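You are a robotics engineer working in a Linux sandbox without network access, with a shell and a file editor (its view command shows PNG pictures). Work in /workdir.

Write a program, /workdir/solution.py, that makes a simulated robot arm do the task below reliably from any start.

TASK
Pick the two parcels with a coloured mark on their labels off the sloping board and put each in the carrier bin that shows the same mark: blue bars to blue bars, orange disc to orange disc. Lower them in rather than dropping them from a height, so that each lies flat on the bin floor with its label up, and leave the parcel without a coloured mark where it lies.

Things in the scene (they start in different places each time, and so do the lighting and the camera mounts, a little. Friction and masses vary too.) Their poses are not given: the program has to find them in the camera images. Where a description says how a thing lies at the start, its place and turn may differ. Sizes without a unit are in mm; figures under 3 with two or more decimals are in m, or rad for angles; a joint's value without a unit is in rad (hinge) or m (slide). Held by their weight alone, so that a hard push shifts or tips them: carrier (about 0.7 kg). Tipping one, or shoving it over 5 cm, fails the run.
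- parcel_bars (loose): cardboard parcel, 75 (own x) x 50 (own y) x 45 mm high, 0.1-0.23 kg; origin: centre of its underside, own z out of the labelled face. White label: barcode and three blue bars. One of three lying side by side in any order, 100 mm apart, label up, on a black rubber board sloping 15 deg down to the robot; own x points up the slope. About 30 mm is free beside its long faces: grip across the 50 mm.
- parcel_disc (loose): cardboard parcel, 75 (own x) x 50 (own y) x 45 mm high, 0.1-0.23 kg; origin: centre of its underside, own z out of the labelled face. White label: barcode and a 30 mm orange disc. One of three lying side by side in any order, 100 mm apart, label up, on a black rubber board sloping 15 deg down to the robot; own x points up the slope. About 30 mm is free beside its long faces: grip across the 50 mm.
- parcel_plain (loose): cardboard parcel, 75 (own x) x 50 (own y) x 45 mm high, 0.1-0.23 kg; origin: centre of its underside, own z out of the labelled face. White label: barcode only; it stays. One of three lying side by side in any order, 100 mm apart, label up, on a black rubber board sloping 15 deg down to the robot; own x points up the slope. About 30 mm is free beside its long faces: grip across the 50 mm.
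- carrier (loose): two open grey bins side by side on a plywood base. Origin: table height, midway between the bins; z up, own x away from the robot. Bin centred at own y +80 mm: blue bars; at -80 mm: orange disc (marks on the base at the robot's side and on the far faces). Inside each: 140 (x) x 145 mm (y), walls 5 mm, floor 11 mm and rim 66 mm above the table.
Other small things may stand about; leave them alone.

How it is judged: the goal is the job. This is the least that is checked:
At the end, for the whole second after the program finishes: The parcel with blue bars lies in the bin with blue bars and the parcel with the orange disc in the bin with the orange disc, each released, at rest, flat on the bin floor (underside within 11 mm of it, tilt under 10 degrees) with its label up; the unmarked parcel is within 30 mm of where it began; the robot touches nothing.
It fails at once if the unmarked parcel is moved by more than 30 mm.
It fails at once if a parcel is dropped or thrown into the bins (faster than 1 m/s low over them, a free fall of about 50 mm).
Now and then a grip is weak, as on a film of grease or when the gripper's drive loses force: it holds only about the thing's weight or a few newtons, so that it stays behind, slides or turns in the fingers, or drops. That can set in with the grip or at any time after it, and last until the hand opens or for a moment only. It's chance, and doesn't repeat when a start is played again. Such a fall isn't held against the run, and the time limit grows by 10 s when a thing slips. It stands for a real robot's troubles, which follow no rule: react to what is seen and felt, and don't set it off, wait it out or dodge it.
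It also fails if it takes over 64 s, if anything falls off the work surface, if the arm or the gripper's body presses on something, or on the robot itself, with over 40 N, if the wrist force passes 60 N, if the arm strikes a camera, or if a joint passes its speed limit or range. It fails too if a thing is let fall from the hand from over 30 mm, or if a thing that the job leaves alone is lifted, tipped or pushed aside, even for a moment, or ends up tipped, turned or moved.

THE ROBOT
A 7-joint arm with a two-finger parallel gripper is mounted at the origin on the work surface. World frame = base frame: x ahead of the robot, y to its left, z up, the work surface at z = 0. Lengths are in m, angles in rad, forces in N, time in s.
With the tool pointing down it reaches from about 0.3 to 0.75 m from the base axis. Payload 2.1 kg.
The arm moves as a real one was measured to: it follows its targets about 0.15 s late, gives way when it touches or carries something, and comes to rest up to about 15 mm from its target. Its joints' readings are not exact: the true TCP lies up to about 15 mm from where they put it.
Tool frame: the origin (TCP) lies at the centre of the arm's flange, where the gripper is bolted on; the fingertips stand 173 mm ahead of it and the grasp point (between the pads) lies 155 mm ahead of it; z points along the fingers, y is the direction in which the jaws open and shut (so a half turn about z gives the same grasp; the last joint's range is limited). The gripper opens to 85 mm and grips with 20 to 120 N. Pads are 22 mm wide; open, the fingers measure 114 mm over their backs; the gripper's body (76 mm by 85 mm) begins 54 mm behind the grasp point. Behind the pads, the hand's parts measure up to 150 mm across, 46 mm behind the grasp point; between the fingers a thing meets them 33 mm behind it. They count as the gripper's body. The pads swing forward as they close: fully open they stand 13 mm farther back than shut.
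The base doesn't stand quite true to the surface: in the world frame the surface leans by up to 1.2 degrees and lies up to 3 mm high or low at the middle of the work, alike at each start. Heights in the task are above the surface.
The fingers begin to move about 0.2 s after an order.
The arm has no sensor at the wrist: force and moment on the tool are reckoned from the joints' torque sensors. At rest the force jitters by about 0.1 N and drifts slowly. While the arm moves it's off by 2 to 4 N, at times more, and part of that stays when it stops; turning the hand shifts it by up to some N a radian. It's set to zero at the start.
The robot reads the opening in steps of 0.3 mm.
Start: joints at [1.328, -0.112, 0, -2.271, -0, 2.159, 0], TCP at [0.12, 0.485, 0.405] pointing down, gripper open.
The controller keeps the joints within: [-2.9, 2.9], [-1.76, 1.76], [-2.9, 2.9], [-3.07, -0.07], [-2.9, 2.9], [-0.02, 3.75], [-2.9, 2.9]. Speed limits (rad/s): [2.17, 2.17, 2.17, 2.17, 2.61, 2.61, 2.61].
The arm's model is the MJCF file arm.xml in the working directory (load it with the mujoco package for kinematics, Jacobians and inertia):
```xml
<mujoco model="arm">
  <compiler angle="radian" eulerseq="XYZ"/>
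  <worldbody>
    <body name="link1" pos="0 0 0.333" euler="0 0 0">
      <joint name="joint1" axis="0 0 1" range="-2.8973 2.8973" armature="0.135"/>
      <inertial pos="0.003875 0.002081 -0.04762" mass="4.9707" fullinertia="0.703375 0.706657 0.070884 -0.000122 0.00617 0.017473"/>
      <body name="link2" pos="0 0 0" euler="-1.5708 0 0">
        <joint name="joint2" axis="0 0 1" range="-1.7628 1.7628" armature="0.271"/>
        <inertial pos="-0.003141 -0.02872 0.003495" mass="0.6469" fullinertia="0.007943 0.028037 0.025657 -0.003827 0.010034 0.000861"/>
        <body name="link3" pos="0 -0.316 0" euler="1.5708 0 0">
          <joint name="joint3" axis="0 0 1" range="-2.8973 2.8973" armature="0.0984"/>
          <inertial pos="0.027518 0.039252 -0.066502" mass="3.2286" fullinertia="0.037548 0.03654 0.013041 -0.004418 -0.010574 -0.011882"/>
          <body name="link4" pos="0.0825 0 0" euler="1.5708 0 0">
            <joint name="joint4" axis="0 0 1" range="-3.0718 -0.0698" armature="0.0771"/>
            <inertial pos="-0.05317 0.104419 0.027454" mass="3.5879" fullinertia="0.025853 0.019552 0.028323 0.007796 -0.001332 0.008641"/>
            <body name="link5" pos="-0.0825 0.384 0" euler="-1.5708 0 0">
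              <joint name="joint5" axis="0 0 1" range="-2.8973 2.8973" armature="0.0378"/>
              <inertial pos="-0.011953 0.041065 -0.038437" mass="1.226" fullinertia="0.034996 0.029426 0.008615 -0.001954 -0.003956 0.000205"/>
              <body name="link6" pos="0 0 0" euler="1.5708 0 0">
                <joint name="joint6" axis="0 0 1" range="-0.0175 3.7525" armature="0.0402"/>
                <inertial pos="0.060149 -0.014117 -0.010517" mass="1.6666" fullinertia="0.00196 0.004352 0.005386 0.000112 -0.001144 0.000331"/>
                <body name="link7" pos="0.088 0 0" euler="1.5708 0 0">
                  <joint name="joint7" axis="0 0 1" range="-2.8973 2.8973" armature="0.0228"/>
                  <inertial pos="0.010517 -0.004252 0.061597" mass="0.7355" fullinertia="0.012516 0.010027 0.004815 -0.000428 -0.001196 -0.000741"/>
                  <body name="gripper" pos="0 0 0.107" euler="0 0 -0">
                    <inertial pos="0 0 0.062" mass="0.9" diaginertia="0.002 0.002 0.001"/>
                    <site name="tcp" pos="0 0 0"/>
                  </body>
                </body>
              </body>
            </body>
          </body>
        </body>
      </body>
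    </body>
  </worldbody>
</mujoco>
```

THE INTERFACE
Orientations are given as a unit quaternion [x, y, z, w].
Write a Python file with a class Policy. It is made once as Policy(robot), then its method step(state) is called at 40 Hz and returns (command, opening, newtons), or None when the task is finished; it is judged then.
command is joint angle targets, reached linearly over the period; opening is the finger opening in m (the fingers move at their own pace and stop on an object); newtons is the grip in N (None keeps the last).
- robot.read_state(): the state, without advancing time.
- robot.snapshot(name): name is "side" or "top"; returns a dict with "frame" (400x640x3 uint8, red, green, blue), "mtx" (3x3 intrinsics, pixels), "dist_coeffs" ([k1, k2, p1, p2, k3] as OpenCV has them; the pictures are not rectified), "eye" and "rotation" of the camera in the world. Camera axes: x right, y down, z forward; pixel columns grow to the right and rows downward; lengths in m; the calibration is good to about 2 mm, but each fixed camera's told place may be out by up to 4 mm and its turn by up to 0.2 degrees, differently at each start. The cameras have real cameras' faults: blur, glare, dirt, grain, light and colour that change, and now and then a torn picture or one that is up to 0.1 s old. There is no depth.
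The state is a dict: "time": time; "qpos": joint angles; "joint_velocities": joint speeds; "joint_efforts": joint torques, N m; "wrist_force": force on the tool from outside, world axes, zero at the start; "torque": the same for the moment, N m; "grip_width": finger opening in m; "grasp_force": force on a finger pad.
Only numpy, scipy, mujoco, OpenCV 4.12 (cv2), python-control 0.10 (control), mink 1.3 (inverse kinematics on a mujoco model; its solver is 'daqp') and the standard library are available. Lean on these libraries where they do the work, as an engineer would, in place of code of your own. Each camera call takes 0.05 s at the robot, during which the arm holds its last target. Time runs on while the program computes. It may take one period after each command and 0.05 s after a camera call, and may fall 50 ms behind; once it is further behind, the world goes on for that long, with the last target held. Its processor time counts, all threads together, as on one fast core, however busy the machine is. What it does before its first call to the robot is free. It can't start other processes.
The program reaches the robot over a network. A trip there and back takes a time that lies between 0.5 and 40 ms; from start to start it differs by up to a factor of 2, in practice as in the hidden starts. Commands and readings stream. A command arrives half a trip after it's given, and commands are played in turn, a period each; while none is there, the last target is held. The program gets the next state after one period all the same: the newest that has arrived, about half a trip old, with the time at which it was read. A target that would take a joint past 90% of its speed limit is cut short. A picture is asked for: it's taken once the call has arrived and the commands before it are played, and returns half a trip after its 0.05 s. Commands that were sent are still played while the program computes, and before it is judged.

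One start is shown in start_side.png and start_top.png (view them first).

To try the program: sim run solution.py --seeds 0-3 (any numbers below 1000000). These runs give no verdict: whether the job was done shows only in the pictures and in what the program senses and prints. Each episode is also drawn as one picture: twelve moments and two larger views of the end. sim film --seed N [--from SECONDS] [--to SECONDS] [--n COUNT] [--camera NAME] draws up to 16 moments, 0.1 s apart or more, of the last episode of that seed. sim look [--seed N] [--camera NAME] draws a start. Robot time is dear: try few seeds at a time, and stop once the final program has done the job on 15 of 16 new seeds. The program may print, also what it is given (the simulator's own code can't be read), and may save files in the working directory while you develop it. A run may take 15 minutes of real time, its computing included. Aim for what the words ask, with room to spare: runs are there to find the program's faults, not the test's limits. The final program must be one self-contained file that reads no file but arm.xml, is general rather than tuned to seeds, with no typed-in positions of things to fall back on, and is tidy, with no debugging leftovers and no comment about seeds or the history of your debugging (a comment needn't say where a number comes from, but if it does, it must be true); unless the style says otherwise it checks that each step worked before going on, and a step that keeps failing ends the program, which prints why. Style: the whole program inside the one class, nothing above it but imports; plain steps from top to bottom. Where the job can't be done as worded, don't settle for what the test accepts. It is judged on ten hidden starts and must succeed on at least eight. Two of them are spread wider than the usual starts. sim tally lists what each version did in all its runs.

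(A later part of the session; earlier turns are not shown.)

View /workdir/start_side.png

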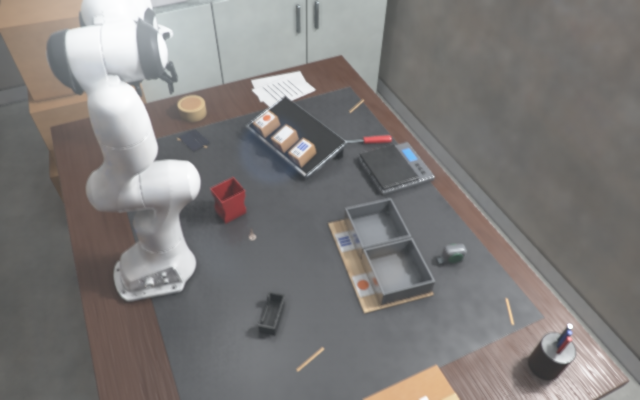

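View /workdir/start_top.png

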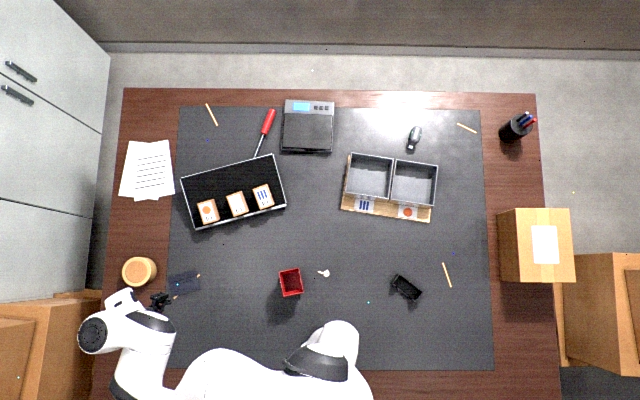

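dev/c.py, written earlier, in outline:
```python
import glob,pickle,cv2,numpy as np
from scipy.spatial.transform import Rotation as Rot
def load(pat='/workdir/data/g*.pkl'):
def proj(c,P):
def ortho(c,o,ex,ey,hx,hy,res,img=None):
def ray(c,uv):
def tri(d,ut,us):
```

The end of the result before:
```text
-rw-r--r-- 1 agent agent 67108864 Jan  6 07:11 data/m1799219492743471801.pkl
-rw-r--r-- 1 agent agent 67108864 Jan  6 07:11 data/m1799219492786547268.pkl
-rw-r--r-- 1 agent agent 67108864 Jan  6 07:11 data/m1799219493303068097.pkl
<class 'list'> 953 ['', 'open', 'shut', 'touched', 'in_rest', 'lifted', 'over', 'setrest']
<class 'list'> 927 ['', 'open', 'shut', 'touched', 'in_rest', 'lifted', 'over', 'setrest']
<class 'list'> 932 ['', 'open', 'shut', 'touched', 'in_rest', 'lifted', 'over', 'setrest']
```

```bash
cd /workdir/dev; rm ../data/m1*; python -c "import matplotlib" ; cat > pl.py <<'E'
from c import *
import sys
np.set_printoptions(precision=1,suppress=True,linewidth=200)
rows=[]
for i,f in enumerate(sorted(glob.glob('/workdir/data/r1*'))):
    log,pics,_=pickle.load(open(f,'rb'))
    print('=====',i)
    for j,l in enumerate(log):
        last=j+1==len(log) or log[j+1]['tag']!=l['tag']
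        if last or (i==1 and j%5==0): print('%5.2f %-8s'%(l['time'],l['tag']),l['pos']*1000,'err',(l['pos']-l['want'])*1000,'qe',(l['qpos']-l['q']-l['bias'])*1000,'F',l['wrist_force'],'M',l['torque']*10,'w %.1f g %.0f'%(l['grip_width']*1000,l['grasp_force']))
    for cam in (0,1):
      row=[]
      for tag,v,st,(p,R) in pics[1:]:
        c=dict(v[cam],R=v[cam]['axes']);u=proj(c,p-R[:,2]*.04);x,y=u.astype(int)-45
        im=cv2.resize(c['image'][y:y+90,x:x+90],None,fx=3,fy=3,interpolation=cv2.INTER_CUBIC)
        for k in(0.018,-.155):
            w=(proj(c,p+R[:,2]*k)-[x,y]+.5)*3-.5;cv2.circle(im,tuple(w.round().astype(int)),2,(0,255,0),-1)
        row.append(im)
      rows.append(np.hstack(row))
save('/tmp/a.png',np.vstack(rows))
E
python pl.py
```

View /tmp/a.png

```text
===== 0
 3.76 go       [431.3 324.2 178.3] err [-7.1 -3.6 -1.8] qe [ 35.3  -9.9 -32.2 -10.   22.5 -18.9 -43.6] F [-1.5 -1.5  0.7] M [-0.1  4.3 -1.3] w 85.0 g 0
 4.43 down     [440.9 322.5 137.3] err [-10.3  -6.2   5.4] qe [ 25.8 -34.5 -19.  -20.8  33.2 -35.9 -39.7] F [ 0.1 -0.5  0.7] M [-1.3  5.7 -0.1] w 85.0 g 0
 5.11 rest     [447.6 327.  128.4] err [-3.7 -1.7 -3.5] qe [ 20.4   2.6 -17.1  -0.7  22.2 -13.  -30.7] F [ 0.2 -0.9  0.6] M [-0.2  5.3  0.3] w 85.0 g 0
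 6.11 servo    [452.1 329.3 131.7] err [ 0.9  0.6 -0.2] qe [ 17.7  10.9 -14.3   7.5  19.4 -17.9 -26.5] F [-1.1 -0.9  0.9] M [-0.5  5.3 -0.8] w 85.0 g 0
 7.70 open     [452.1 329.3 131.7] err [ 0.9  0.6 -0.2] qe [ 17.7  10.9 -14.3   7.5  19.4 -17.9 -26.5] F [-1.1 -0.6  1. ] M [-0.4  5.1 -0.7] w 0.0 g 0
10.12 touch    [457.1 327.3 101.7] err [-4.3 -2.2  8. ] qe [ 23.1 -21.4 -16.2 -13.2  30.2 -29.4 -36.4] F [-1.2 -1.7  0.4] M [ 0.2  5.1 -0.8] w 0.0 g 0
10.39 touched  [457.3 327.4 101.5] err [-4.2 -2.   7.8] qe [ 22.7 -20.5 -15.8 -12.8  24.9 -28.6 -30.9] F [-7.3 -5.   7.9] M [-9.1 16.1 -3.3] w 0.0 g 5
12.38 up       [458.  333.5 133.5] err [6.7 4.8 1.7] qe [ 11.2  16.2 -13.3   6.8 -22.7  19.8  11.2] F [-0.3 -1.5  0.1] M [ 0.  6. -0.] w 85.0 g 0
15.63 in       [462.2 329.5  77.8] err [-5.7 -0.4  8.2] qe [  9.1 -21.8   0.9 -13.7  32.3 -31.8 -37.1] F [-1.5  0.1  1. ] M [-0.6  5.  -1.1] w 85.0 g 0
16.03 in_rest  [463.9 330.1  73.4] err [-4.   0.2  3.9] qe [  7.   -7.6   0.5  -6.7  24.7 -24.2 -31.1] F [-1.8  0.   1.2] M [-1.   4.9 -1.6] w 85.0 g 0
17.62 close    [465.2 332.3  75.2] err [-2.7  2.4  5.7] qe [  6.8  -8.3   1.1  -5.3  23.8 -17.7 -30.3] F [-5.4 -1.3  6.2] M [-2.5 11.1 -1.7] w 48.8 g 63
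18.62 lift     [458.4 334.8 148.3] err [12.4  6.4 -2.8] qe [-13.8  38.2   7.3  20.4 -39.7  30.9  39.5] F [-1.3 -0.8 -1.8] M [ 0.4  6.4 -1.1] w 48.8 g 62
19.12 lifted   [452.6 332.  151.1] err [ 6.5  3.6 -0. ] qe [-10.   18.    7.3   4.4 -29.1  20.8  33.5] F [-0.7 -0.2 -2.1] M [-0.   7.  -0.6] w 48.8 g 62
22.04 carry    [ 656.  -162.3  146.8] err [ 0.1 -7.5  0.7] qe [ 28.1 -15.5 -30.2 -44.1   1.3  50.8  15.6] F [-1.1 -2.4 -2.6] M [ 1.4  0.3 -0.6] w 48.8 g 62
23.02 over     [ 654.9 -156.6  146.8] err [-0.9 -1.8  0.7] qe [  9.7 -17.   -8.5 -42.5 -32.7  50.5  42.3] F [-0.6 -1.5 -1.1] M [0.7 0.3 0.1] w 48.8 g 62
24.23 lower    [ 650.2 -153.2   78.7] err [-5.7  1.6  2.6] qe [ 17.4  -6.2 -17.6  -6.6 -12.7 -23.1  21.2] F [ 0.2 -0.7 -1.9] M [-1.2 -0.4  0.3] w 48.8 g 62
25.62 set      [ 651.9 -153.4   57.8] err [-4.   1.4  9.2] qe [ 16.2 -16.3 -16.3  -4.6 -11.1 -31.9  20.2] F [-3.  -0.7  4.3] M [ 0.9  4.4 -0.7] w 48.8 g 63
25.90 setrest  [ 651.8 -153.4   57.6] err [-4.   1.4  9.1] qe [ 16.2 -16.1 -16.3  -4.7 -11.1 -31.9  20.2] F [-3.7 -0.6  6.7] M [ 1.3  6.5 -0.6] w 48.8 g 63
26.99 release  [ 652.4 -153.6   49.2] err [-3.4  1.2  0.6] qe [ 15.9  -1.2 -16.   -4.2 -11.1 -14.7  20.2] F [-1.8 -1.8  0.7] M [ 0.  -0.8 -0.8] w 66.0 g 0
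27.99 out      [ 661.5 -155.3  164.5] err [ 5.6 -0.5 -1.6] qe [ 15.8   6.2 -15.7 -10.8 -11.   39.2  20.2] F [-0.9 -0.6  0.4] M [ 1.1  0.2 -0.3] w 66.0 g 0
===== 1
 0.00 go       [120.2 485.2 248.2] err [-0.  0.  0.] qe [ 0.  0.  0.  0.  0. -0. -0.] F [0. 0. 0.] M [-0.  -0.  -0.1] w 85.3 g 0
 1.58 go       [120.2 485.2 248.2] err [-0.6  0.4  0.1] qe [ 0.8  0.8  0.4  1.4  0.6 -1.  -2.1] F [0.2 0.1 0.3] M [ 0.  -0.1 -0.1] w 85.3 g 0
 1.71 go       [120.2 485.2 247.6] err [-3.7  2.2  0.3] qe [  4.9   5.5   2.3   7.7   3.2  -5.6 -12. ] F [0.2 0.1 0.1] M [ 0.2 -0.2 -0.1] w 85.0 g 0
 1.83 go       [120.3 485.  247.1] err [-10.2   6.2   1.2] qe [ 14.5  14.1   5.5  21.3   9.1 -15.7 -34. ] F [-0.   0.3 -0.1] M [ 0.6 -0.2  0.1] w 85.0 g 0
 1.96 go       [123.5 482.8 245.7] err [-18.1  11.    2.3] qe [ 28.   26.    7.   40.1  19.2 -32.3 -68.4] F [-0.4  1.1 -0.1] M [ 1.9  0.1 -0.4] w 85.0 g 0
 2.08 go       [132.3 477.3 242.4] err [-25.   15.3   2.6] qe [  40.9   40.9    6.7   61.6   33.   -55.4 -104.3] F [-1.2  1.  -0.8] M [ 1.7  1.2 -0.3] w 85.0 g 0
 2.21 go       [146.9 469.6 237.8] err [-30.7  20.2   2.6] qe [  55.    54.6    5.6   80.4   43.3  -74.9 -137. ] F [-1.9  2.  -0.8] M [ 3.2  2.2 -0.3] w 85.0 g 0
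 2.33 go       [166.  458.8 232.9] err [-35.7  24.5   3.2] qe [  70.4   59.     3.8   89.    51.4  -86.7 -165.5] F [-0.8  1.4 -0.9] M [ 1.4  1.3 -0. ] w 85.0 g 0
 2.46 go       [189.  444.5 227.9] err [-40.   27.2   4.4] qe [  85.2   52.8    1.2   87.2   58.5  -94.5 -190.1] F [-0.2  0.9 -0.5] M [ 1.2  0.9 -0. ] w 85.0 g 0
 2.58 go       [215.4 427.4 222.4] err [-43.   28.4   5.5] qe [  97.6   39.2   -2.1   76.9   64.5  -98.1 -210. ] F [1.2 0.5 0. ] M [ 0.7 -0.8 -0.4] w 85.0 g 0
 2.71 go       [244.1 408.5 216.2] err [-44.6  28.5   6.2] qe [ 106.    21.6   -5.5   60.7   68.8  -97.5 -224.1] F [ 0.7 -0.4 -0.9] M [-0.9  0.3 -0.1] w 85.0 g 0
 2.83 go       [273.9 388.6 209.7] err [-44.9  27.5   6.5] qe [ 109.3    2.5   -8.4   41.2   71.1  -93.  -231.5] F [ 1.3 -0.8  0.1] M [-1.5  0.2 -0.5] w 85.0 g 0
 2.96 go       [303.2 367.7 204.7] err [-44.3  24.5   8. ] qe [ 107.1  -21.8  -10.8   17.7   71.   -86.5 -231.8] F [ 2.2 -1.   0.6] M [-1.3 -0.9 -1.1] w 85.0 g 0
 3.08 go       [331.2 347.7 200.4] err [-42.5  20.8   9.7] qe [  99.9  -43.4  -12.4   -4.    68.3  -77.7 -224.2] F [ 3.3 -1.7 -0.2] M [-2.3 -2.  -1.7] w 85.0 g 0
 3.21 go       [357.3 329.7 194.7] err [-39.   17.    9.1] qe [  89.5  -53.4  -14.2  -20.3   63.2  -64.1 -208. ] F [ 2.5 -2.8  0.3] M [-4.  -0.5 -1.8] w 85.0 g 0
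 3.33 go       [379.6 313.3 187.4] err [-35.2  12.1   5.9] qe [  77.4  -55.5  -17.1  -35.6   55.4  -45.1 -183.7] F [ 2.2 -2.8  0.2] M [-3.2  0.5 -1.9] w 85.0 g 0
 3.46 go       [399.3 300.1 182.2] err [-29.4   7.6   3.9] qe [  66.2  -50.9  -21.7  -39.3   46.6  -32.2 -154.1] F [ 1.5 -2.7  1. ] M [-2.8  1.5 -1.8] w 85.0 g 0
 3.58 go       [415.9 290.4 178.9] err [-22.1   3.7   2.7] qe [  57.4  -40.9  -28.   -33.2   38.2  -25.6 -122.2] F [ 2.1 -3.3  0.5] M [-3.2  1.3 -2.2] w 85.0 g 0
 3.71 go       [427.8 283.7 176.1] err [-15.2   0.1   1. ] qe [ 49.9 -28.3 -33.7 -24.1  30.4 -21.3 -90.3] F [ 2.5 -4.1 -0.1] M [-4.6  0.7 -2.7] w 85.0 g 0
 3.83 go       [435.  280.1 173.9] err [-9.9 -2.3 -0.7] qe [ 41.2 -16.5 -34.1 -15.4  24.1 -18.8 -61.9] F [ 2.4 -4.7  0.3] M [-5.4  0.6 -3.3] w 85.0 g 0
 3.93 go       [437.8 279.  172.9] err [-7.3 -3.3 -1.6] qe [ 35.3 -10.  -32.2 -10.1  20.8 -18.2 -44.9] F [ 1.9 -4.3  0.2] M [-4.9  1.6 -3. ] w 85.0 g 0
 3.96 down     [438.2 278.9 172.8] err [-6.9 -3.4 -1.7] qe [ 34.1  -9.  -31.5  -9.1  20.3 -18.2 -41.9] F [ 2.  -4.4  0.6] M [-4.9  1.7 -2.9] w 85.0 g 0
 4.08 down     [439.  279.  172.7] err [-7.1 -3.   1.8] qe [ 31.2 -15.7 -26.5  -6.7  23.5 -27.3 -35.8] F [ 1.7 -4.   0.6] M [-4.4  1.8 -2.7] w 85.0 g 0
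 4.21 down     [439.  279.1 172.4] err [-10.2  -2.   13.8] qe [ 33.5 -45.  -20.   -6.8  37.2 -56.8 -42.3] F [ 1.7 -3.9  1.1] M [-4.3  1.5 -2.8] w 85.0 g 0
 4.33 down     [440.7 278.2 167.8] err [-12.8  -1.7  25.6] qe [ 36.7 -75.1 -15.6  -9.3  50.9 -84.9 -51.8] F [ 1.7 -3.9  1.6] M [-4.5  1.4 -3. ] w 85.0 g 0
 4.46 down     [444.3 276.3 154.2] err [-12.4  -2.7  24.2] qe [ 34.5 -74.  -14.8 -13.   51.6 -81.6 -52.9] F [ 2.8 -4.5  1.5] M [-5.4 -0.4 -3.2] w 85.0 g 0
 4.58 down     [447.5 274.4 135.5] err [-10.   -4.3   9.2] qe [ 28.1 -38.9 -17.6 -14.4  37.6 -47.3 -42.5] F [ 2.9 -4.6  0.8] M [-5.1 -0.3 -3.5] w 85.0 g 0
 4.61 down     [448.  274.1 132.1] err [-9.6 -4.6  5.9] qe [ 26.9 -30.8 -18.4 -14.3  34.3 -39.6 -39.9] F [ 2.  -4.4  0.5] M [-4.7  0.9 -3. ] w 85.0 g 0
 4.71 rest     [450.  273.9 122.7] err [-7.6 -4.9 -3.6] qe [ 21.3  -6.  -18.4 -11.2  24.3 -18.4 -32.3] F [ 2.2 -4.5  0.4] M [-4.7  0.9 -3.2] w 85.0 g 0
 4.83 rest     [452.3 275.1 121.1] err [-5.3 -3.6 -5.1] qe [ 19.8   3.1 -18.   -4.5  21.2 -13.8 -29.8] F [ 2.  -4.8  0.5] M [-5.5  1.5 -3.3] w 85.0 g 0
 4.96 rest     [453.6 276.9 122.8] err [-3.9 -1.8 -3.5] qe [ 19.8   3.1 -16.7  -0.4  21.2 -13.8 -29.6] F [ 1.9 -4.4  0.2] M [-5.4  1.8 -3.2] w 85.0 g 0
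 5.08 rest     [453.7 277.1 122.9] err [-3.8 -1.6 -3.3] qe [ 19.8   3.1 -16.5  -0.1  21.1 -13.8 -29.6] F [ 1.9 -4.7  0.2] M [-5.7  1.8 -3.2] w 85.0 g 0
 5.21 rest     [453.7 277.1 122.9] err [-3.9 -1.6 -3.3] qe [ 19.8   3.1 -16.5  -0.1  21.1 -13.8 -29.5] F [ 1.8 -4.8 -0. ] M [-5.9  2.1 -3.2] w 85.0 g 0
 5.28 rest     [453.7 277.1 122.9] err [-3.9 -1.6 -3.3] qe [ 19.8   3.1 -16.5  -0.1  21.1 -13.8 -29.6] F [ 1.9 -4.8  0. ] M [-6.   2.  -3.3] w 85.0 g 0
 5.33 servo    [453.7 277.1 122.9] err [-3.9 -1.6 -3.3] qe [ 23.    3.6 -19.1  -0.1  24.5 -16.  -34.3] F [ 1.7 -4.9  0.1] M [-5.8  2.3 -3.4] w 85.0 g 0
 5.46 servo    [453.8 277.1 122.9] err [-3.8 -1.7 -3.3] qe [ 30.8   4.8 -25.6  -0.2  32.2 -21.5 -45.1] F [ 1.7 -5.  -0. ] M [-5.9  2.1 -3.4] w 85.0 g 0
 5.58 servo    [454.5 277.2 123.4] err [-3.1 -1.6 -2.9] qe [ 34.    6.1 -28.    0.8  33.2 -26.2 -46.6] F [ 1.7 -4.9 -0.1] M [-6.1  2.4 -3.4] w 85.0 g 0
 5.71 servo    [456.1 277.9 124.5] err [-1.4 -0.8 -1.8] qe [ 31.7   7.3 -25.9   2.8  29.6 -26.4 -41.9] F [ 2.  -5.1 -0.1] M [-6.4  2.1 -3.8] w 85.0 g 0
 5.83 servo    [457.6 278.5 125.3] err [ 0.  -0.3 -0.9] qe [ 27.    8.5 -22.1   4.6  25.2 -24.  -36. ] F [ 1.9 -4.5 -0.2] M [-5.5  2.2 -3.4] w 85.0 g 0
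 5.96 servo    [458.3 278.9 125.7] err [ 0.8  0.1 -0.5] qe [ 22.7   9.8 -18.7   5.8  21.9 -21.2 -31.1] F [ 2.  -4.8 -0.3] M [-6.1  2.  -3.8] w 85.0 g 0
 6.08 servo    [458.6 279.1 125.9] err [ 1.   0.4 -0.3] qe [ 20.2  11.  -16.5   7.   20.2 -19.5 -28.1] F [ 2.1 -4.6 -0.3] M [-5.9  2.3 -3.5] w 85.0 g 0
 6.21 servo    [458.6 279.3 125.9] err [ 1.   0.5 -0.3] qe [ 18.8  12.3 -15.1   8.1  19.2 -18.8 -26.4] F [ 2.1 -4.7 -0.3] M [-5.9  2.  -3.7] w 85.0 g 0
 6.28 servo    [458.6 279.3 125.9] err [ 1.   0.5 -0.3] qe [ 18.   13.  -14.4   8.8  18.6 -18.6 -25.5] F [ 1.9 -4.7 -0.4] M [-5.7  2.  -3.5] w 85.0 g 0
 6.72 open     [458.6 279.3 125.9] err [ 1.   0.6 -0.3] qe [ 18.   13.  -14.4   8.8  18.6 -18.6 -25.5] F [ 2.3 -4.8 -0.1] M [-5.8  2.  -3.5] w 85.0 g 0
 6.85 open     [458.5 279.3 125.9] err [ 1.   0.6 -0.3] qe [ 18.1  13.  -14.4   8.8  18.6 -18.6 -25.5] F [ 2.3 -4.7 -0.1] M [-5.8  2.2 -3.6] w 85.0 g 0
 6.97 open     [458.6 279.3 125.9] err [ 1.   0.5 -0.3] qe [ 18.   13.  -14.4   8.8  18.6 -18.6 -25.5] F [ 2.2 -4.6 -0.3] M [-5.7  2.  -3.6] w 78.3 g 0
 7.10 open     [458.5 279.3 125.9] err [ 1.   0.5 -0.3] qe [ 18.   13.  -14.4   8.8  18.6 -18.6 -25.5] F [ 2.1 -4.5 -0.3] M [-5.6  2.  -3.6] w 61.0 g 0
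 7.22 open     [458.5 279.3 125.9] err [ 1.   0.6 -0.3] qe [ 18.   13.  -14.4   8.8  18.6 -18.6 -25.5] F [ 2.1 -4.6 -0.2] M [-5.6  2.  -3.5] w 42.0 g 0
 7.35 open     [458.5 279.3 125.9] err [ 1.   0.6 -0.3] qe [ 18.   13.  -14.4   8.8  18.6 -18.6 -25.5] F [ 2.3 -4.4 -0.1] M [-5.8  2.1 -3.6] w 22.5 g 0
 7.47 open     [458.6 279.3 125.9] err [ 1.   0.5 -0.3] qe [ 18.   13.  -14.4   8.8  18.6 -18.6 -25.5] F [ 2.2 -4.6 -0.4] M [-5.8  2.1 -3.6] w 2.9 g 0
 7.60 open     [458.6 279.3 125.9] err [ 1.   0.5 -0.3] qe [ 18.   13.  -14.4   8.8  18.6 -18.6 -25.5] F [ 2.2 -4.7 -0.2] M [-5.8  1.9 -3.5] w 0.0 g 0
 7.72 open     [458.5 279.3 125.9] err [ 1.   0.6 -0.3] qe [ 18.   13.  -14.4   8.8  18.6 -18.6 -25.5] F [ 2.1 -4.8 -0.2] M [-5.7  2.  -3.7] w 0.0 g 0
 7.85 open     [458.5 279.3 125.9] err [ 1.   0.6 -0.3] qe [ 18.   13.  -14.4   8.8  18.6 -18.6 -25.5] F [ 2.2 -4.7 -0.4] M [-5.8  1.8 -3.6] w 0.0 g 0
 8.36 touch    [458.6 279.3 125.9] err [0.5 0.7 1.6] qe [ 21.8   7.9 -16.7   8.   22.3 -22.8 -28.1] F [ 2.3 -4.7 -0.3] M [-5.6  1.7 -3.6] w 0.0 g 0
 8.48 touch    [458.6 279.2 125.9] err [-0.1  0.8  4. ] qe [ 24.9   1.4 -18.1   6.9  26.3 -28.  -31.3] F [ 2.4 -4.5 -0.2] M [-5.6  1.8 -3.7] w 0.0 g 0
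 8.61 touch    [458.9 278.8 126. ] err [-0.4  0.5  6.5] qe [ 26.4  -5.1 -18.8   5.8  28.1 -33.3 -34. ] F [ 2.2 -4.5 -0.2] M [-5.4  1.9 -3.5] w 0.0 g 0
 8.73 touch    [459.4 277.9 125.7] err [-0.5 -0.1  8.6] qe [ 26.3 -10.9 -18.4   4.6  28.5 -38.4 -35.3] F [ 2.6 -4.2  0.2] M [-5.   1.5 -3.4] w 0.0 g 0
 8.86 touch    [459.6 277.4 123.8] err [-0.9 -0.5  9.1] qe [ 26.  -13.2 -17.9   3.4  28.5 -40.1 -35.4] F [ 2.6 -4.2  0.5] M [-4.7  0.8 -3.2] w 0.0 g 0
 8.98 touch    [459.9 277.1 120.9] err [-1.3 -0.6  8.6] qe [ 25.7 -13.  -17.6   2.   28.5 -38.9 -35.2] F [ 2.3 -4.6  1. ] M [-5.1  1.  -3.5] w 0.0 g 0
 9.11 touch    [460.2 276.8 118. ] err [-1.6 -0.7  8.1] qe [ 25.4 -12.8 -17.4   0.7  28.6 -37.2 -35.2] F [ 2.  -4.9  0.7] M [-5.8  1.7 -3.6] w 0.0 g 0
 9.23 touch    [460.5 276.5 115.5] err [-1.9 -0.8  8.1] qe [ 25.1 -13.6 -17.3  -0.8  28.8 -36.2 -35.4] F [ 2.  -4.7  1.2] M [-5.5  1.2 -3.6] w 0.0 g 0
 9.36 touch    [460.9 276.2 113.2] err [-2.2 -0.9  8.2] qe [ 25.  -14.8 -17.2  -2.3  29.  -35.6 -35.6] F [ 2.6 -4.3  1.3] M [-5.   0.1 -3.5] w 0.0 g 0
 9.48 touch    [461.2 275.9 110.9] err [-2.5 -1.   8.3] qe [ 24.9 -15.9 -17.1  -3.8  29.2 -34.8 -35.7] F [ 2.7 -4.8  1.1] M [-5.6  0.4 -3.6] w 0.0 g 0
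 9.61 touch    [461.4 275.6 108.5] err [-2.9 -1.2  8.3] qe [ 24.8 -16.8 -17.   -5.4  29.4 -33.9 -35.8] F [ 2.4 -5.   1.2] M [-5.9  1.  -3.9] w 0.0 g 0
 9.73 touch    [461.7 275.3 106. ] err [-3.2 -1.3  8.3] qe [ 24.6 -17.8 -16.8  -7.1  29.6 -33.  -35.9] F [ 2.4 -5.2  1.1] M [-6.6  0.6 -4.2] w 0.0 g 0
 9.86 touch    [461.9 275.  103.6] err [-3.6 -1.4  8.3] qe [ 24.4 -18.8 -16.7  -8.8  29.9 -32.  -36. ] F [ 2.3 -5.2  1.5] M [-6.3  0.1 -4. ] w 0.0 g 0
 9.98 touch    [462.1 274.7 101.2] err [-4.1 -1.6  8.3] qe [ 24.2 -19.9 -16.5 -10.6  30.1 -31.  -36.1] F [ 2.5 -5.7  1.9] M [-7.1  0.2 -4.4] w 0.0 g 0
10.03 touch    [462.2 274.6 100.2] err [-4.2 -1.6  8.3] qe [ 24.1 -20.3 -16.4 -11.3  30.2 -30.7 -36.2] F [ 2.1 -5.5  1.6] M [-6.8  1.  -4.1] w 0.0 g 0
10.11 touched  [462.3 274.7  99.9] err [-4.1 -1.5  7.9] qe [ 23.5 -19.2 -16.  -11.1  27.9 -29.3 -33.9] F [-3.1 -7.9  9.7] M [-15.6   8.4  -7.1] w 0.0 g 4
10.23 touched  [462.3 274.7  99.9] err [-4.1 -1.5  8. ] qe [ 23.5 -19.2 -15.8 -11.1  25.2 -29.3 -30.8] F [-3.5 -7.9  9.1] M [-15.2  11.2  -7.3] w 0.0 g 4
10.31 touched  [462.3 274.7  99.9] err [-4.  -1.4  8. ] qe [ 23.5 -19.2 -15.8 -11.1  24.7 -29.2 -30.3] F [-3.6 -8.1  8.9] M [-15.3  11.4  -7.5] w 0.0 g 4
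10.74 up       [462.3 274.7  99.9] err [-4.  -1.5  7.8] qe [ 24.2 -18.7 -16.7 -11.   24.6 -28.8 -30.1] F [-3.6 -8.   9. ] M [-15.3  11.6  -7.3] w 0.0 g 4
10.87 up       [462.3 274.7  99.9] err [-2.6 -1.9  2.2] qe [ 25.4  -3.  -22.   -7.   15.5 -17.  -23.2] F [-3.5 -7.9  9. ] M [-15.4  11.3  -7.5] w 0.0 g 4
10.99 up       [462.3 274.8 100. ] err [  0.7  -2.7 -10.5] qe [ 22.5  31.9 -28.5   0.9  -6.7  10.   -6.6] F [-2.1 -7.9  6.3] M [-15.    8.9  -7.3] w 0.0 g 3
11.12 up       [463.9 277.4 102.7] err [  5.3  -1.  -19.6] qe [ 15.   61.9 -27.4  11.1 -27.4  35.6   8.6] F [ 1.7 -6.2 -0.5] M [-8.   2.8 -4.5] w 0.0 g 0
11.24 up       [466.4 283.1 113. ] err [  8.9   4.4 -13.2] qe [  9.7  55.4 -19.1  15.5 -33.3  43.5  13.9] F [ 1.9 -5.2 -0.8] M [-7.   3.4 -4. ] w 0.0 g 0
11.37 up       [467.6 285.5 125. ] err [10.   6.7 -1.2] qe [  9.   30.4 -12.9  15.5 -27.3  29.3  14. ] F [ 1.3 -4.6  0.6] M [-6.2  3.6 -3.8] w 0.0 g 0
11.49 up       [466.9 284.5 129.6] err [9.4 5.8 3.3] qe [  8.9  17.6 -11.7  12.1 -24.9  20.3  14.1] F [ 2.  -4.5  0.2] M [-5.9  2.6 -3.8] w 0.0 g 0
< truncated lines 101-150 >
...w 49.1 g 63
17.75 lift     [471.6 277.2  70.2] err [ 0.7  2.3 -4.5] qe [ 12.8  22.6 -12.4   5.8   5.4   4.4 -15.7] F [-0.8 -4.8  5.5] M [-8.   7.6 -5.1] w 49.1 g 63
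17.88 lift     [471.6 277.3  70.5] err [  4.7   1.3 -19.4] qe [ 12.8  65.2 -23.8  18.7 -23.6  34.3   6.4] F [ 3.  -5.1 -2.3] M [-6.1  2.  -4.2] w 49.1 g 62
18.00 lift     [473.1 279.5  75.6] err [ 11.    2.1 -33. ] qe [  7.3 108.  -30.6  31.7 -59.9  72.5  33.6] F [ 3.2 -5.3 -2.5] M [-6.6  2.2 -4.4] w 49.1 g 62
18.12 lift     [475.1 284.8  91.5] err [ 17.6   6.1 -34.9] qe [ -3.4 124.  -23.3  40.7 -79.1  93.8  58. ] F [ 3.8 -4.2 -2.2] M [-4.9  1.3 -3.9] w 49.1 g 62
18.25 lift     [473.8 287.6 113.3] err [ 19.6   7.9 -25.9] qe [-15.3 106.1  -5.8  40.9 -72.8  78.9  62. ] F [ 2.4 -4.7 -1.8] M [-5.8  3.5 -4.2] w 49.1 g 62
18.38 lift     [469.3 286.9 132.7] err [ 16.6   6.8 -12.1] qe [-19.   67.4   5.7  29.9 -54.   51.2  49.5] F [ 2.8 -5.1 -0.5] M [-6.6  2.3 -4.6] w 49.1 g 62
18.48 lift     [465.1 285.8 142.7] err [12.5  5.7 -2.8] qe [-17.3  37.5  10.5  19.  -40.1  30.9  40. ] F [ 3.4 -5.2  0.2] M [-6.2  0.9 -4.8] w 49.1 g 62
18.50 lifted   [464.1 285.6 144.3] err [11.5  5.5 -1.3] qe [-16.   31.9  10.5  16.6 -37.5  27.3  38.4] F [ 3.  -5.4  0.4] M [-6.4  1.2 -4.7] w 49.1 g 62
18.62 lifted   [460.6 284.8 147.2] err [8.  4.7 1.6] qe [-12.4  18.2  10.5   8.1 -30.5  20.   34.5] F [ 3.  -4.8 -0.5] M [-5.5  1.6 -4.4] w 49.1 g 62
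18.75 lifted   [459.3 284.1 145.9] err [6.7 3.9 0.4] qe [-12.2  17.9  10.5   5.  -29.2  20.   34.1] F [ 2.8 -4.8 -0.7] M [-5.3  2.1 -4.1] w 49.1 g 62
18.88 lifted   [459.1 283.9 145.7] err [6.5 3.8 0.1] qe [-12.2  17.9  10.5   4.4 -28.9  20.   34. ] F [ 3.  -4.8 -0.6] M [-5.3  1.5 -4.2] w 49.1 g 62
18.98 lifted   [459.  283.9 145.7] err [6.5 3.8 0.1] qe [-12.2  17.9  10.5   4.4 -28.8  20.   33.9] F [ 3.  -4.8 -0.7] M [-5.3  1.5 -4.3] w 49.1 g 62
19.00 carry    [459.  283.9 145.7] err [6.5 3.8 0.1] qe [-13.3  17.9  11.6   4.4 -28.9  20.   34.1] F [ 3.2 -5.  -0.5] M [-5.3  1.3 -4.4] w 49.1 g 62
19.51 carry    [459.  283.9 145.7] err [6.2 4.7 0.1] qe [-16.3  18.6  16.5   5.5 -30.6  19.1  37.9] F [ 3.3 -4.8 -0.7] M [-5.2  1.2 -4.1] w 49.1 g 62
19.63 carry    [459.2 283.7 145.7] err [5.  8.8 0.2] qe [-12.8  21.8  21.7  10.3 -36.   15.8  53.5] F [ 3.2 -4.2 -0.5] M [-4.7  1.3 -4. ] w 49.1 g 62
19.76 carry    [460.2 281.6 145.5] err [ 3.2 16.2  0.1] qe [ -0.   28.5  24.8  19.9 -45.9   9.1  82.6] F [ 2.7 -3.8 -0.5] M [-4.   2.1 -3.6] w 49.1 g 62
19.88 carry    [462.4 275.3 144.3] err [ 0.8 25.6 -0.8] qe [ 24.1  38.4  22.1  32.2 -59.1  -0.6 122.2] F [ 2.1 -3.2 -0.6] M [-3.2  2.7 -3.2] w 49.1 g 62
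20.01 carry    [466.4 262.9 142.7] err [-1.8 35.7 -2.2] qe [ 53.8  48.2  16.5  43.6 -75.1 -11.4 168.5] F [ 2.  -2.3 -0.7] M [-1.8  2.4 -2.7] w 49.1 g 62
20.13 carry    [472.8 242.1 141.8] err [-4.1 43.6 -2.6] qe [ 76.1  50.7  15.1  47.7 -93.4 -19.9 215.2] F [ 2.2 -2.  -0.7] M [-1.2  2.1 -2.3] w 49.1 g 62
20.26 carry    [480.8 213.3 141.9] err [-6.2 49.2 -2. ] qe [  93.6   43.9   13.7   41.  -110.8  -22.2  257. ] F [ 2.7 -3.  -1.9] M [-3.3  2.  -2.8] w 49.1 g 62
20.38 carry    [489.9 178.8 142.3] err [-8.7 53.5 -1.1] qe [ 109.2   28.9   10.1   22.8 -122.8  -14.7  288.9] F [ 2.7 -4.1 -1.3] M [-5.1  0.9 -3.5] w 49.1 g 62
20.51 carry    [500.2 139.9 142.6] err [-10.8  56.5  -0.2] qe [ 122.6    8.3    3.3   -5.2 -125.2    4.6  304.5] F [ 3.4 -3.  -1.8] M [-3.3 -0.7 -2.8] w 49.1 g 62
20.63 carry    [509.8  97.2 142.5] err [-13.9  57.    0.3] qe [ 132.1  -18.9   -6.7  -46.1 -115.9   35.4  300.3] F [ 3.4 -3.1 -2.8] M [-3.6 -0.4 -2.6] w 49.1 g 62
20.76 carry    [519.5  52.7 144.6] err [-17.   55.3   3. ] qe [135.5 -54.9 -17.4 -95.5 -98.2  75.5 278.4] F [ 2.  -3.2 -0.4] M [-3.4  0.5 -2.2] w 49.1 g 62
20.88 carry    [530.4   8.3 147.4] err [-18.2  51.8   6.4] qe [ 132.5  -84.2  -25.6 -133.   -76.4  104.2  245.4] F [ 1.6 -3.6 -1.4] M [-4.6  1.3 -2. ] w 49.1 g 62
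21.01 carry    [541.3 -34.3 148.2] err [-18.3  46.4   7.7] qe [ 126.   -98.3  -33.4 -152.3  -55.3  114.9  208.1] F [ 2.5 -2.7 -1.3] M [-3.6 -1.  -2.1] w 49.1 g 62
21.13 carry    [552.1 -74.4 147.4] err [-17.1  38.5   7.3] qe [ 117.3  -98.7  -42.2 -156.8  -38.4  117.7  170.2] F [ 2.8 -3.6 -1.6] M [-5.1 -1.4 -2.1] w 49.1 g 62
21.26 carry    [ 562.2 -109.9  145.8] err [-14.8  29.4   6.1] qe [ 103.4  -90.   -46.6 -148.9  -26.4  113.6  135. ] F [ 3.1 -3.3 -1.2] M [-4.  -2.3 -1.8] w 49.1 g 62
21.38 carry    [ 571.  -138.8  144.2] err [-11.9  20.2   4.8] qe [  85.   -75.5  -44.6 -130.8  -19.2  103.3  104.1] F [ 2.9 -3.2 -1. ] M [-4.3 -2.9 -1.6] w 49.1 g 62
21.51 carry    [ 578.3 -161.2  142.9] err [-8.4 11.1  3.7] qe [  66.4  -57.6  -40.7 -105.5  -14.5   88.3   77. ] F [ 2.9 -2.3 -2.7] M [-3.2 -3.  -1.3] w 49.1 g 62
21.63 carry    [ 584.  -176.8  141.8] err [-4.9  2.7  2.7] qe [ 49.7 -38.3 -36.7 -76.9 -10.2  71.3  53. ] F [ 3.2 -3.4 -3.4] M [-5.6 -3.3 -1.7] w 49.1 g 62
21.76 carry    [ 588.  -185.8  141. ] err [-1.7 -3.7  1.9] qe [ 36.4 -20.7 -32.8 -50.4  -6.6  55.4  34.3] F [ 3.3 -2.2 -2.5] M [-3.5 -4.2 -1.6] w 49.1 g 62
21.86 carry    [ 590.1 -189.   140.4] err [ 0.3 -6.6  1.3] qe [ 29.2 -10.5 -29.7 -34.8  -4.4  45.7  24.6] F [ 3.2 -2.8 -2.2] M [-3.8 -3.8 -1.5] w 49.1 g 62
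21.88 over     [ 590.5 -189.3  140.3] err [ 0.7 -6.9  1.2] qe [ 27.1  -8.8 -27.9 -32.   -4.5  44.   23.4] F [ 3.1 -2.6 -1.7] M [-3.7 -3.9 -1.5] w 49.1 g 62
22.01 over     [ 591.5 -189.3  140.1] err [ 1.8 -6.9  1. ] qe [ 20.   -4.5 -20.5 -25.1  -4.4  38.8  21.2] F [ 2.8 -2.3 -1.9] M [-3.5 -3.2 -1.4] w 49.1 g 62
22.13 over     [ 591.8 -188.4  140.2] err [ 2.  -6.   1.1] qe [ 18.2  -4.2 -17.5 -24.3  -4.4  37.3  21.2] F [ 2.7 -2.5 -2. ] M [-4.  -3.3 -1.5] w 49.1 g 62
22.26 over     [ 591.7 -188.3  140.2] err [ 2.  -5.9  1.1] qe [ 18.2  -4.2 -17.2 -24.2  -4.4  37.   21.2] F [ 2.8 -2.5 -2.1] M [-4.  -3.3 -1.5] w 49.1 g 62
22.38 over     [ 591.7 -188.4  140.2] err [ 1.9 -6.   1.1] qe [ 16.7  -9.9 -17.1 -36.3 -14.7  59.6  41.3] F [ 2.9 -2.6 -2. ] M [-4.  -3.6 -1.6] w 49.1 g 62
22.51 over     [ 590.5 -187.8  140.2] err [ 0.7 -5.4  1.1] qe [ 15.3 -15.2 -16.5 -45.2 -24.9  71.   53.8] F [ 3.1 -2.5 -2. ] M [-4.5 -4.2 -1.7] w 49.1 g 62
22.63 over     [ 589.2 -186.3  140.4] err [-0.6 -3.9  1.3] qe [ 13.9 -17.8 -14.5 -46.1 -34.2  65.9  55.4] F [ 3.3 -3.2 -2.5] M [-5.7 -4.7 -1.9] w 49.1 g 62
22.76 over     [ 588.9 -184.5  140.2] err [-0.9 -2.   1.1] qe [ 12.6 -16.6 -12.  -41.2 -35.4  54.8  48.3] F [ 3.2 -3.2 -2.4] M [-6.2 -5.2 -1.7] w 49.1 g 62
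22.83 over     [ 589.  -183.5  139.8] err [-0.7 -1.1  0.7] qe [ 11.8 -14.3 -10.8 -37.  -33.2  48.3  42. ] F [ 3.5 -2.8 -2.2] M [-5.3 -5.2 -1.7] w 49.1 g 62
23.27 lower    [ 590.2 -182.2  138.4] err [ 0.4  0.2 -0.5] qe [ 13.5  -6.2 -12.7 -25.9 -20.3  37.5  26.4] F [ 3.1 -3.5 -2. ] M [-6.5 -4.6 -1.5] w 49.1 g 62
23.39 lower    [ 590.2 -182.2  138.5] err [0.4 0.2 4.5] qe [ 17.  -13.9 -16.4 -23.2 -18.6  27.   25.2] F [ 2.9 -3.4 -2.1] M [-6.5 -4.7 -1.5] w 49.1 g 62
23.52 lower    [ 589.9 -182.   137.5] err [ 0.2  0.5 17.7] qe [ 19.5 -35.2 -18.8 -17.  -17.6  -2.   24.5] F [ 3.  -3.3 -0.9] M [-6.3 -5.1 -1.6] w 49.1 g 62
23.64 lower    [ 587.9 -180.9  130.6] err [-1.9  1.5 30.6] qe [ 20.7 -57.6 -19.5 -11.  -16.9 -41.7  24.1] F [ 3.1 -4.2 -0.3] M [-7.5 -5.3 -1.5] w 49.1 g 62
23.77 lower    [ 584.1 -179.6  114. ] err [-5.7  2.8 32.3] qe [ 20.1 -62.6 -18.8  -8.2 -16.3 -70.5  23.7] F [ 2.4 -3.4 -1.1] M [-6.5 -4.3 -1.2] w 49.1 g 62
23.89 lower    [ 583.7 -179.7   91.7] err [-6.1  2.7 20.5] qe [ 19.  -41.3 -18.   -7.7 -15.8 -56.4  23.4] F [ 3.  -3.4 -2.7] M [-6.7 -5.3 -1.6] w 49.1 g 62
24.02 lower    [ 583.8 -179.9   72.1] err [-5.9  2.5  3. ] qe [ 18.3  -8.9 -17.5  -7.7 -15.4 -25.3  23.1] F [ 2.8 -2.9 -4.2] M [-6.4 -5.6 -1.5] w 49.1 g 62
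24.14 set      [ 584.4 -180.1   64. ] err [-5.4  2.3 -3.1] qe [ 17.9   3.  -17.2  -7.1 -15.1 -12.4  22.9] F [ 3.3 -3.2 -4. ] M [-6.4 -6.4 -1.8] w 49.1 g 62
24.27 set      [ 586.2 -180.6   65.2] err [-3.6  1.8  0.6] qe [ 17.7  -1.3 -16.9  -3.6 -14.9 -16.4  22.8] F [ 3.7 -3.3 -2.7] M [-7.2 -6.8 -1.8] w 49.1 g 62
24.39 set      [ 586.7 -180.7   65.5] err [-3.1  1.7  3.4] qe [ 17.5  -5.9 -16.6  -2.6 -14.7 -21.1  22.6] F [ 3.5 -3.6 -2.7] M [-7.6 -6.3 -1.7] w 49.1 g 62
24.52 set      [ 586.3 -180.5   64.4] err [-3.5  1.9  4.8] qe [ 17.3  -8.9 -16.5  -2.8 -14.6 -25.6  22.5] F [ 3.1 -3.3 -2.3] M [-6.7 -5.7 -1.5] w 49.1 g 62
24.64 set      [ 585.9 -180.5   61.7] err [-3.9  2.   4.7] qe [ 17.2  -9.1 -16.4  -3.1 -14.5 -26.9  22.5] F [ 3. -3. -2.] M [-5.9 -5.6 -1.5] w 49.1 g 62
24.77 set      [ 585.8 -180.4   58.6] err [-4.   2.   4.1] qe [ 17.1  -8.2 -16.4  -3.4 -14.4 -26.   22.4] F [ 2.4 -2.8 -2. ] M [-5.5 -4.6 -1.3] w 49.1 g 62
24.89 set      [ 585.8 -180.4   55.9] err [-4.   2.   3.8] qe [ 17.1  -8.  -16.3  -3.7 -14.3 -25.4  22.4] F [ 2.3 -2.6 -2. ] M [-5.2 -4.2 -1. ] w 49.1 g 62
24.97 set      [ 585.8 -180.4   54.4] err [-4.   2.   3.9] qe [ 17.   -8.3 -16.3  -4.  -14.3 -25.3  22.4] F [ 1.7 -2.5  0.4] M [-5.5 -3.2 -1.3] w 49.1 g 62
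25.02 setrest  [ 585.7 -180.4   54.2] err [-4.1  2.   3.6] qe [ 17.   -7.8 -16.3  -4.  -14.3 -24.8  22.4] F [ 0.4 -2.   2.5] M [-4.  -0.2 -1.3] w 49.1 g 63
25.14 setrest  [ 585.8 -180.5   54.2] err [-3.9  1.9  3.6] qe [ 16.9  -7.7 -16.2  -3.8 -14.3 -24.6  22.4] F [ 1.1 -2.7  1.9] M [-5.2 -1.6 -1.3] w 49.1 g 63
25.24 setrest  [ 585.9 -180.5   54.2] err [-3.9  2.   3.6] qe [ 16.9  -7.8 -16.2  -3.9 -14.3 -24.6  22.4] F [ 1.1 -2.6  2. ] M [-5.1 -1.6 -1.1] w 49.1 g 63
25.27 release  [ 585.8 -180.5   54.2] err [-3.9  2.   3.6] qe [ 16.9  -7.8 -16.2  -3.9 -14.3 -24.6  22.3] F [ 1.1 -2.6  1.7] M [-5.  -1.5 -1.3] w 49.1 g 63
25.78 release  [ 585.8 -180.5   54.2] err [-3.9  1.9  3.6] qe [ 16.9  -7.8 -16.2  -3.9 -14.3 -24.6  22.4] F [ 1.3 -2.4  1.9] M [-4.9 -1.7 -1.2] w 49.1 g 63
25.91 release  [ 585.9 -180.4   54.1] err [-3.9  2.   3.5] qe [ 16.9  -7.5 -16.2  -3.9 -14.3 -24.1  22.4] F [ 2.5 -2.9 -0.1] M [-5.6 -4.6 -1.4] w 52.6 g 0
26.03 release  [ 586.2 -180.5   53. ] err [-3.6  1.9  2.4] qe [ 16.9  -5.2 -16.1  -3.9 -14.3 -20.4  22.4] F [ 2.8 -2.9  0.3] M [-5.3 -4.9 -1.4] w 66.0 g 0
26.16 release  [ 586.3 -180.5   52.3] err [-3.5  1.9  1.8] qe [ 16.9  -4.  -16.1  -3.9 -14.3 -18.9  22.4] F [ 2.7 -3.2 -0. ] M [-5.5 -4.9 -1.4] w 66.0 g 0
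26.28 release  [ 586.3 -180.6   52.3] err [-3.4  1.8  1.8] qe [ 16.8  -4.  -16.1  -3.8 -14.3 -18.7  22.4] F [ 2.6 -3.   0.1] M [-5.6 -4.8 -1.4] w 66.0 g 0
26.31 release  [ 586.3 -180.6   52.3] err [-3.4  1.8  1.8] qe [ 16.8  -4.  -16.1  -3.9 -14.3 -18.6  22.3] F [ 2.8 -3.3 -0. ] M [-5.8 -4.9 -1.2] w 66.0 g 0
26.41 out      [ 586.4 -180.6   52.3] err [-3.4  1.8  0.8] qe [ 16.9  -2.1 -16.1  -3.7 -14.3 -16.9  22.3] F [ 2.6 -3.1 -0. ] M [-5.8 -4.6 -1.3] w 66.0 g 0
26.53 out      [ 586.4 -180.6   52.3] err [-3.4  1.8 -6.8] qe [ 16.9  12.8 -16.2  -2.8 -14.2  -2.8  22.3] F [ 2.7 -3.2  0.2] M [-5.7 -4.8 -1.2] w 66.0 g 0
26.66 out      [ 587.6 -181.    53.3] err [ -2.2   1.4 -22.8] qe [ 16.9  45.1 -16.2   0.1 -14.2  29.1  22.3] F [ 1.9 -2.9 -0.8] M [-6.1 -3.5 -1.1] w 66.0 g 0
26.78 out      [ 593.  -182.7   60.5] err [  3.2  -0.2 -39.2] qe [ 16.9  80.9 -16.2   4.4 -14.2  75.   22.3] F [ 2.7 -3.9 -2.5] M [-7.3 -4.3 -1.4] w 66.0 g 0
26.91 out      [ 598.7 -184.4   79.4] err [  8.9  -2.  -45.3] qe [ 16.9  93.6 -16.2   1.2 -14.2 109.2  22.3] F [ 2.7 -3.2 -2.5] M [-6.7 -4.3 -1.4] w 66.0 g 0
27.03 out      [ 600.  -184.7  107.6] err [ 10.2  -2.3 -37.2] qe [ 16.9  77.  -16.2  -3.4 -14.1 101.9  22.3] F [ 3.6 -2.9 -1.1] M [-5.6 -5.5 -1.8] w 66.0 g 0
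27.16 out      [ 598.5 -184.1  135.9] err [  8.8  -1.7 -20.3] qe [ 16.9  43.8 -16.1  -7.  -14.2  73.2  22.3] F [ 3.5 -3.  -0.1] M [-5.7 -5.9 -1.9] w 66.0 g 0
27.28 out      [ 596.  -183.   154.7] err [ 6.2 -0.6 -4.3] qe [ 16.9  13.1 -15.9  -8.6 -14.1  43.3  22.2] F [ 3.8 -2.5 -0.5] M [-5.3 -6.3 -2.1] w 66.0 g 0
27.31 out      [ 595.6 -182.9  157. ] err [ 5.8 -0.5 -2.1] qe [ 16.9   8.8 -15.8  -8.6 -14.2  38.7  22.3] F [ 3.5 -3.1 -0.8] M [-6.4 -5.6 -2. ] w 66.0 g 0
===== 2
 3.86 go       [ 422.9 -109.1  172.1] err [-7.4  4.1 -1.3] qe [ 89.4 -19.6 -94.3 -14.9 -67.5 -12.9  53.8] F [-3.   1.2 -1.8] M [-2.6  6.   1.2] w 85.0 g 0
 4.53 down     [ 431.4 -105.5  133.5] err [-11.1   3.3   8.3] qe [ 18.  -50.3 -30.1 -20.6 -55.9 -48.5  52.9] F [-3.4 -0.1 -1.8] M [-2.2  6.1 -0.4] w 85.0 g 0
 5.21 rest     [ 438.5 -106.8  121.8] err [-4.   2.  -3.4] qe [ 17.2   2.6 -19.3  -0.8 -26.1 -15.   30.7] F [-3.3  0.  -0.1] M [-2.1  4.9  0.1] w 85.0 g 0
 6.21 servo    [ 443.3 -109.2  124.9] err [ 0.8 -0.3 -0.2] qe [ 14.4  11.1 -17.    5.  -23.1 -17.   26.2] F [-4.1  0.1 -0.1] M [-2.3  5.5 -0. ] w 85.0 g 0
 7.79 open     [ 443.2 -109.2  124.9] err [ 0.8 -0.3 -0.2] qe [ 14.4  11.1 -17.    5.  -23.1 -17.   26.2] F [-4.2 -0.  -0.2] M [-2.1  5.4  0.1] w 0.0 g 0
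 9.79 touch    [ 445.5 -106.8  103. ] err [-4.7 -0.7  8.3] qe [ -1.7 -27.8 -10.9 -13.9 -45.6 -36.4  43.3] F [-4.6  0.3  3.1] M [-1.3  5.   0.5] w -0.0 g 1
10.07 touched  [ 445.6 -107.   102.8] err [-4.5 -0.9  8.1] qe [ -1.7 -26.7 -10.6 -13.3 -31.1 -35.4  30. ] F [-11.9   1.2  10.9] M [ 3.  19.4  2.8] w -0.0 g 6
12.04 up       [ 450.4 -111.9  126.1] err [ 8. -3.  1.] qe [ 10.8  21.3  -3.7   7.1  27.   23.7 -34.2] F [-1.7 -0.8 -0.8] M [-1.8  6.4 -0.5] w 85.0 g 0
15.29 in       [ 453.3 -104.1   71.3] err [-4.8 -1.   8.5] qe [ -9.8 -28.1  -6.1 -16.5 -52.7 -37.5  47.9] F [-3.3  0.2 -0.4] M [-2.2  5.8  0.3] w 85.0 g 0
15.69 in_rest  [ 455.1 -104.    66.6] err [-3.1 -0.8  3.8] qe [ -6.   -9.2  -4.9  -6.9 -30.9 -29.   30. ] F [-3.  -0.2 -0.7] M [-2.3  5.9 -0.1] w 85.0 g 0
17.27 close    [ 456.4 -105.4   68.3] err [-1.7 -2.2  5.4] qe [ -5.5 -11.5  -4.4  -7.8 -28.8 -20.5  29.5] F [-8.4  0.1  6.6] M [-2.1 12.3  0.5] w 49.3 g 63
18.27 lift     [ 450.8 -114.4  140.3] err [13.2 -3.8 -4.1] qe [ 26.   49.5 -16.9  20.4  40.5  38.2 -45.1] F [-2.3 -0.8 -1.6] M [-2.6  7.7 -0.5] w 49.3 g 62
18.77 lifted   [ 443.7 -113.1  145.1] err [ 6.1 -2.5  0.6] qe [ 19.4  17.3 -16.    2.1  24.6  20.2 -34.8] F [-2.6 -0.9 -2.2] M [-2.5  7.3 -0.7] w 49.3 g 62
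21.68 carry    [594.7 385.  132. ] err [-0.8  4.6  2.2] qe [-21.  -20.9  24.3 -53.9 -24.4  54.9 -16.7] F [-3.2  0.4 -1.4] M [-0.4  1.4 -1. ] w 49.3 g 62
22.65 over     [594.3 381.5 130.3] err [-1.3  1.1  0.6] qe [-19.9 -18.1  23.5 -45.5  -7.2  50.5 -30. ] F [-3.4  1.6 -0.9] M [0.4 0.8 0.4] w 49.3 g 62
23.85 lower    [589.4 376.3  62.3] err [-6.2 -4.1  2.6] qe [-14.6 -11.4  17.2 -17.  -13.3 -17.5 -16.6] F [-2.  -0.1 -2.1] M [ 0.6 -0.4 -0.4] w 49.3 g 62
25.12 set      [591.1 377.4  43.5] err [-4.4 -3.   8.7] qe [-13.7 -19.   16.4 -13.  -14.5 -26.  -16. ] F [-4.4  0.1  3.9] M [-0.8  3.  -0.4] w 49.3 g 62
25.40 setrest  [591.  377.4  43.3] err [-4.5 -3.   8.5] qe [-13.6 -18.6  16.3 -13.  -14.5 -26.  -16. ] F [-4.9 -0.1  6.3] M [-1.7  4.3 -0.3] w 49.3 g 62
26.48 release  [591.9 377.6  36.3] err [-3.6 -2.8  1.5] qe [-13.5  -6.1  16.  -11.3 -14.5 -11.5 -16. ] F [-2.9  1.2 -0. ] M [ 0.9  0.9 -0.3] w 66.0 g 0
27.48 out      [600.7 384.  148.6] err [ 5.2  3.6 -1.2] qe [-12.6   7.8  15.6  -6.5 -14.5  36.1 -15.9] F [-3.3  0.5  0.2] M [ 0.7  2.8 -0.8] w 66.0 g 0
```

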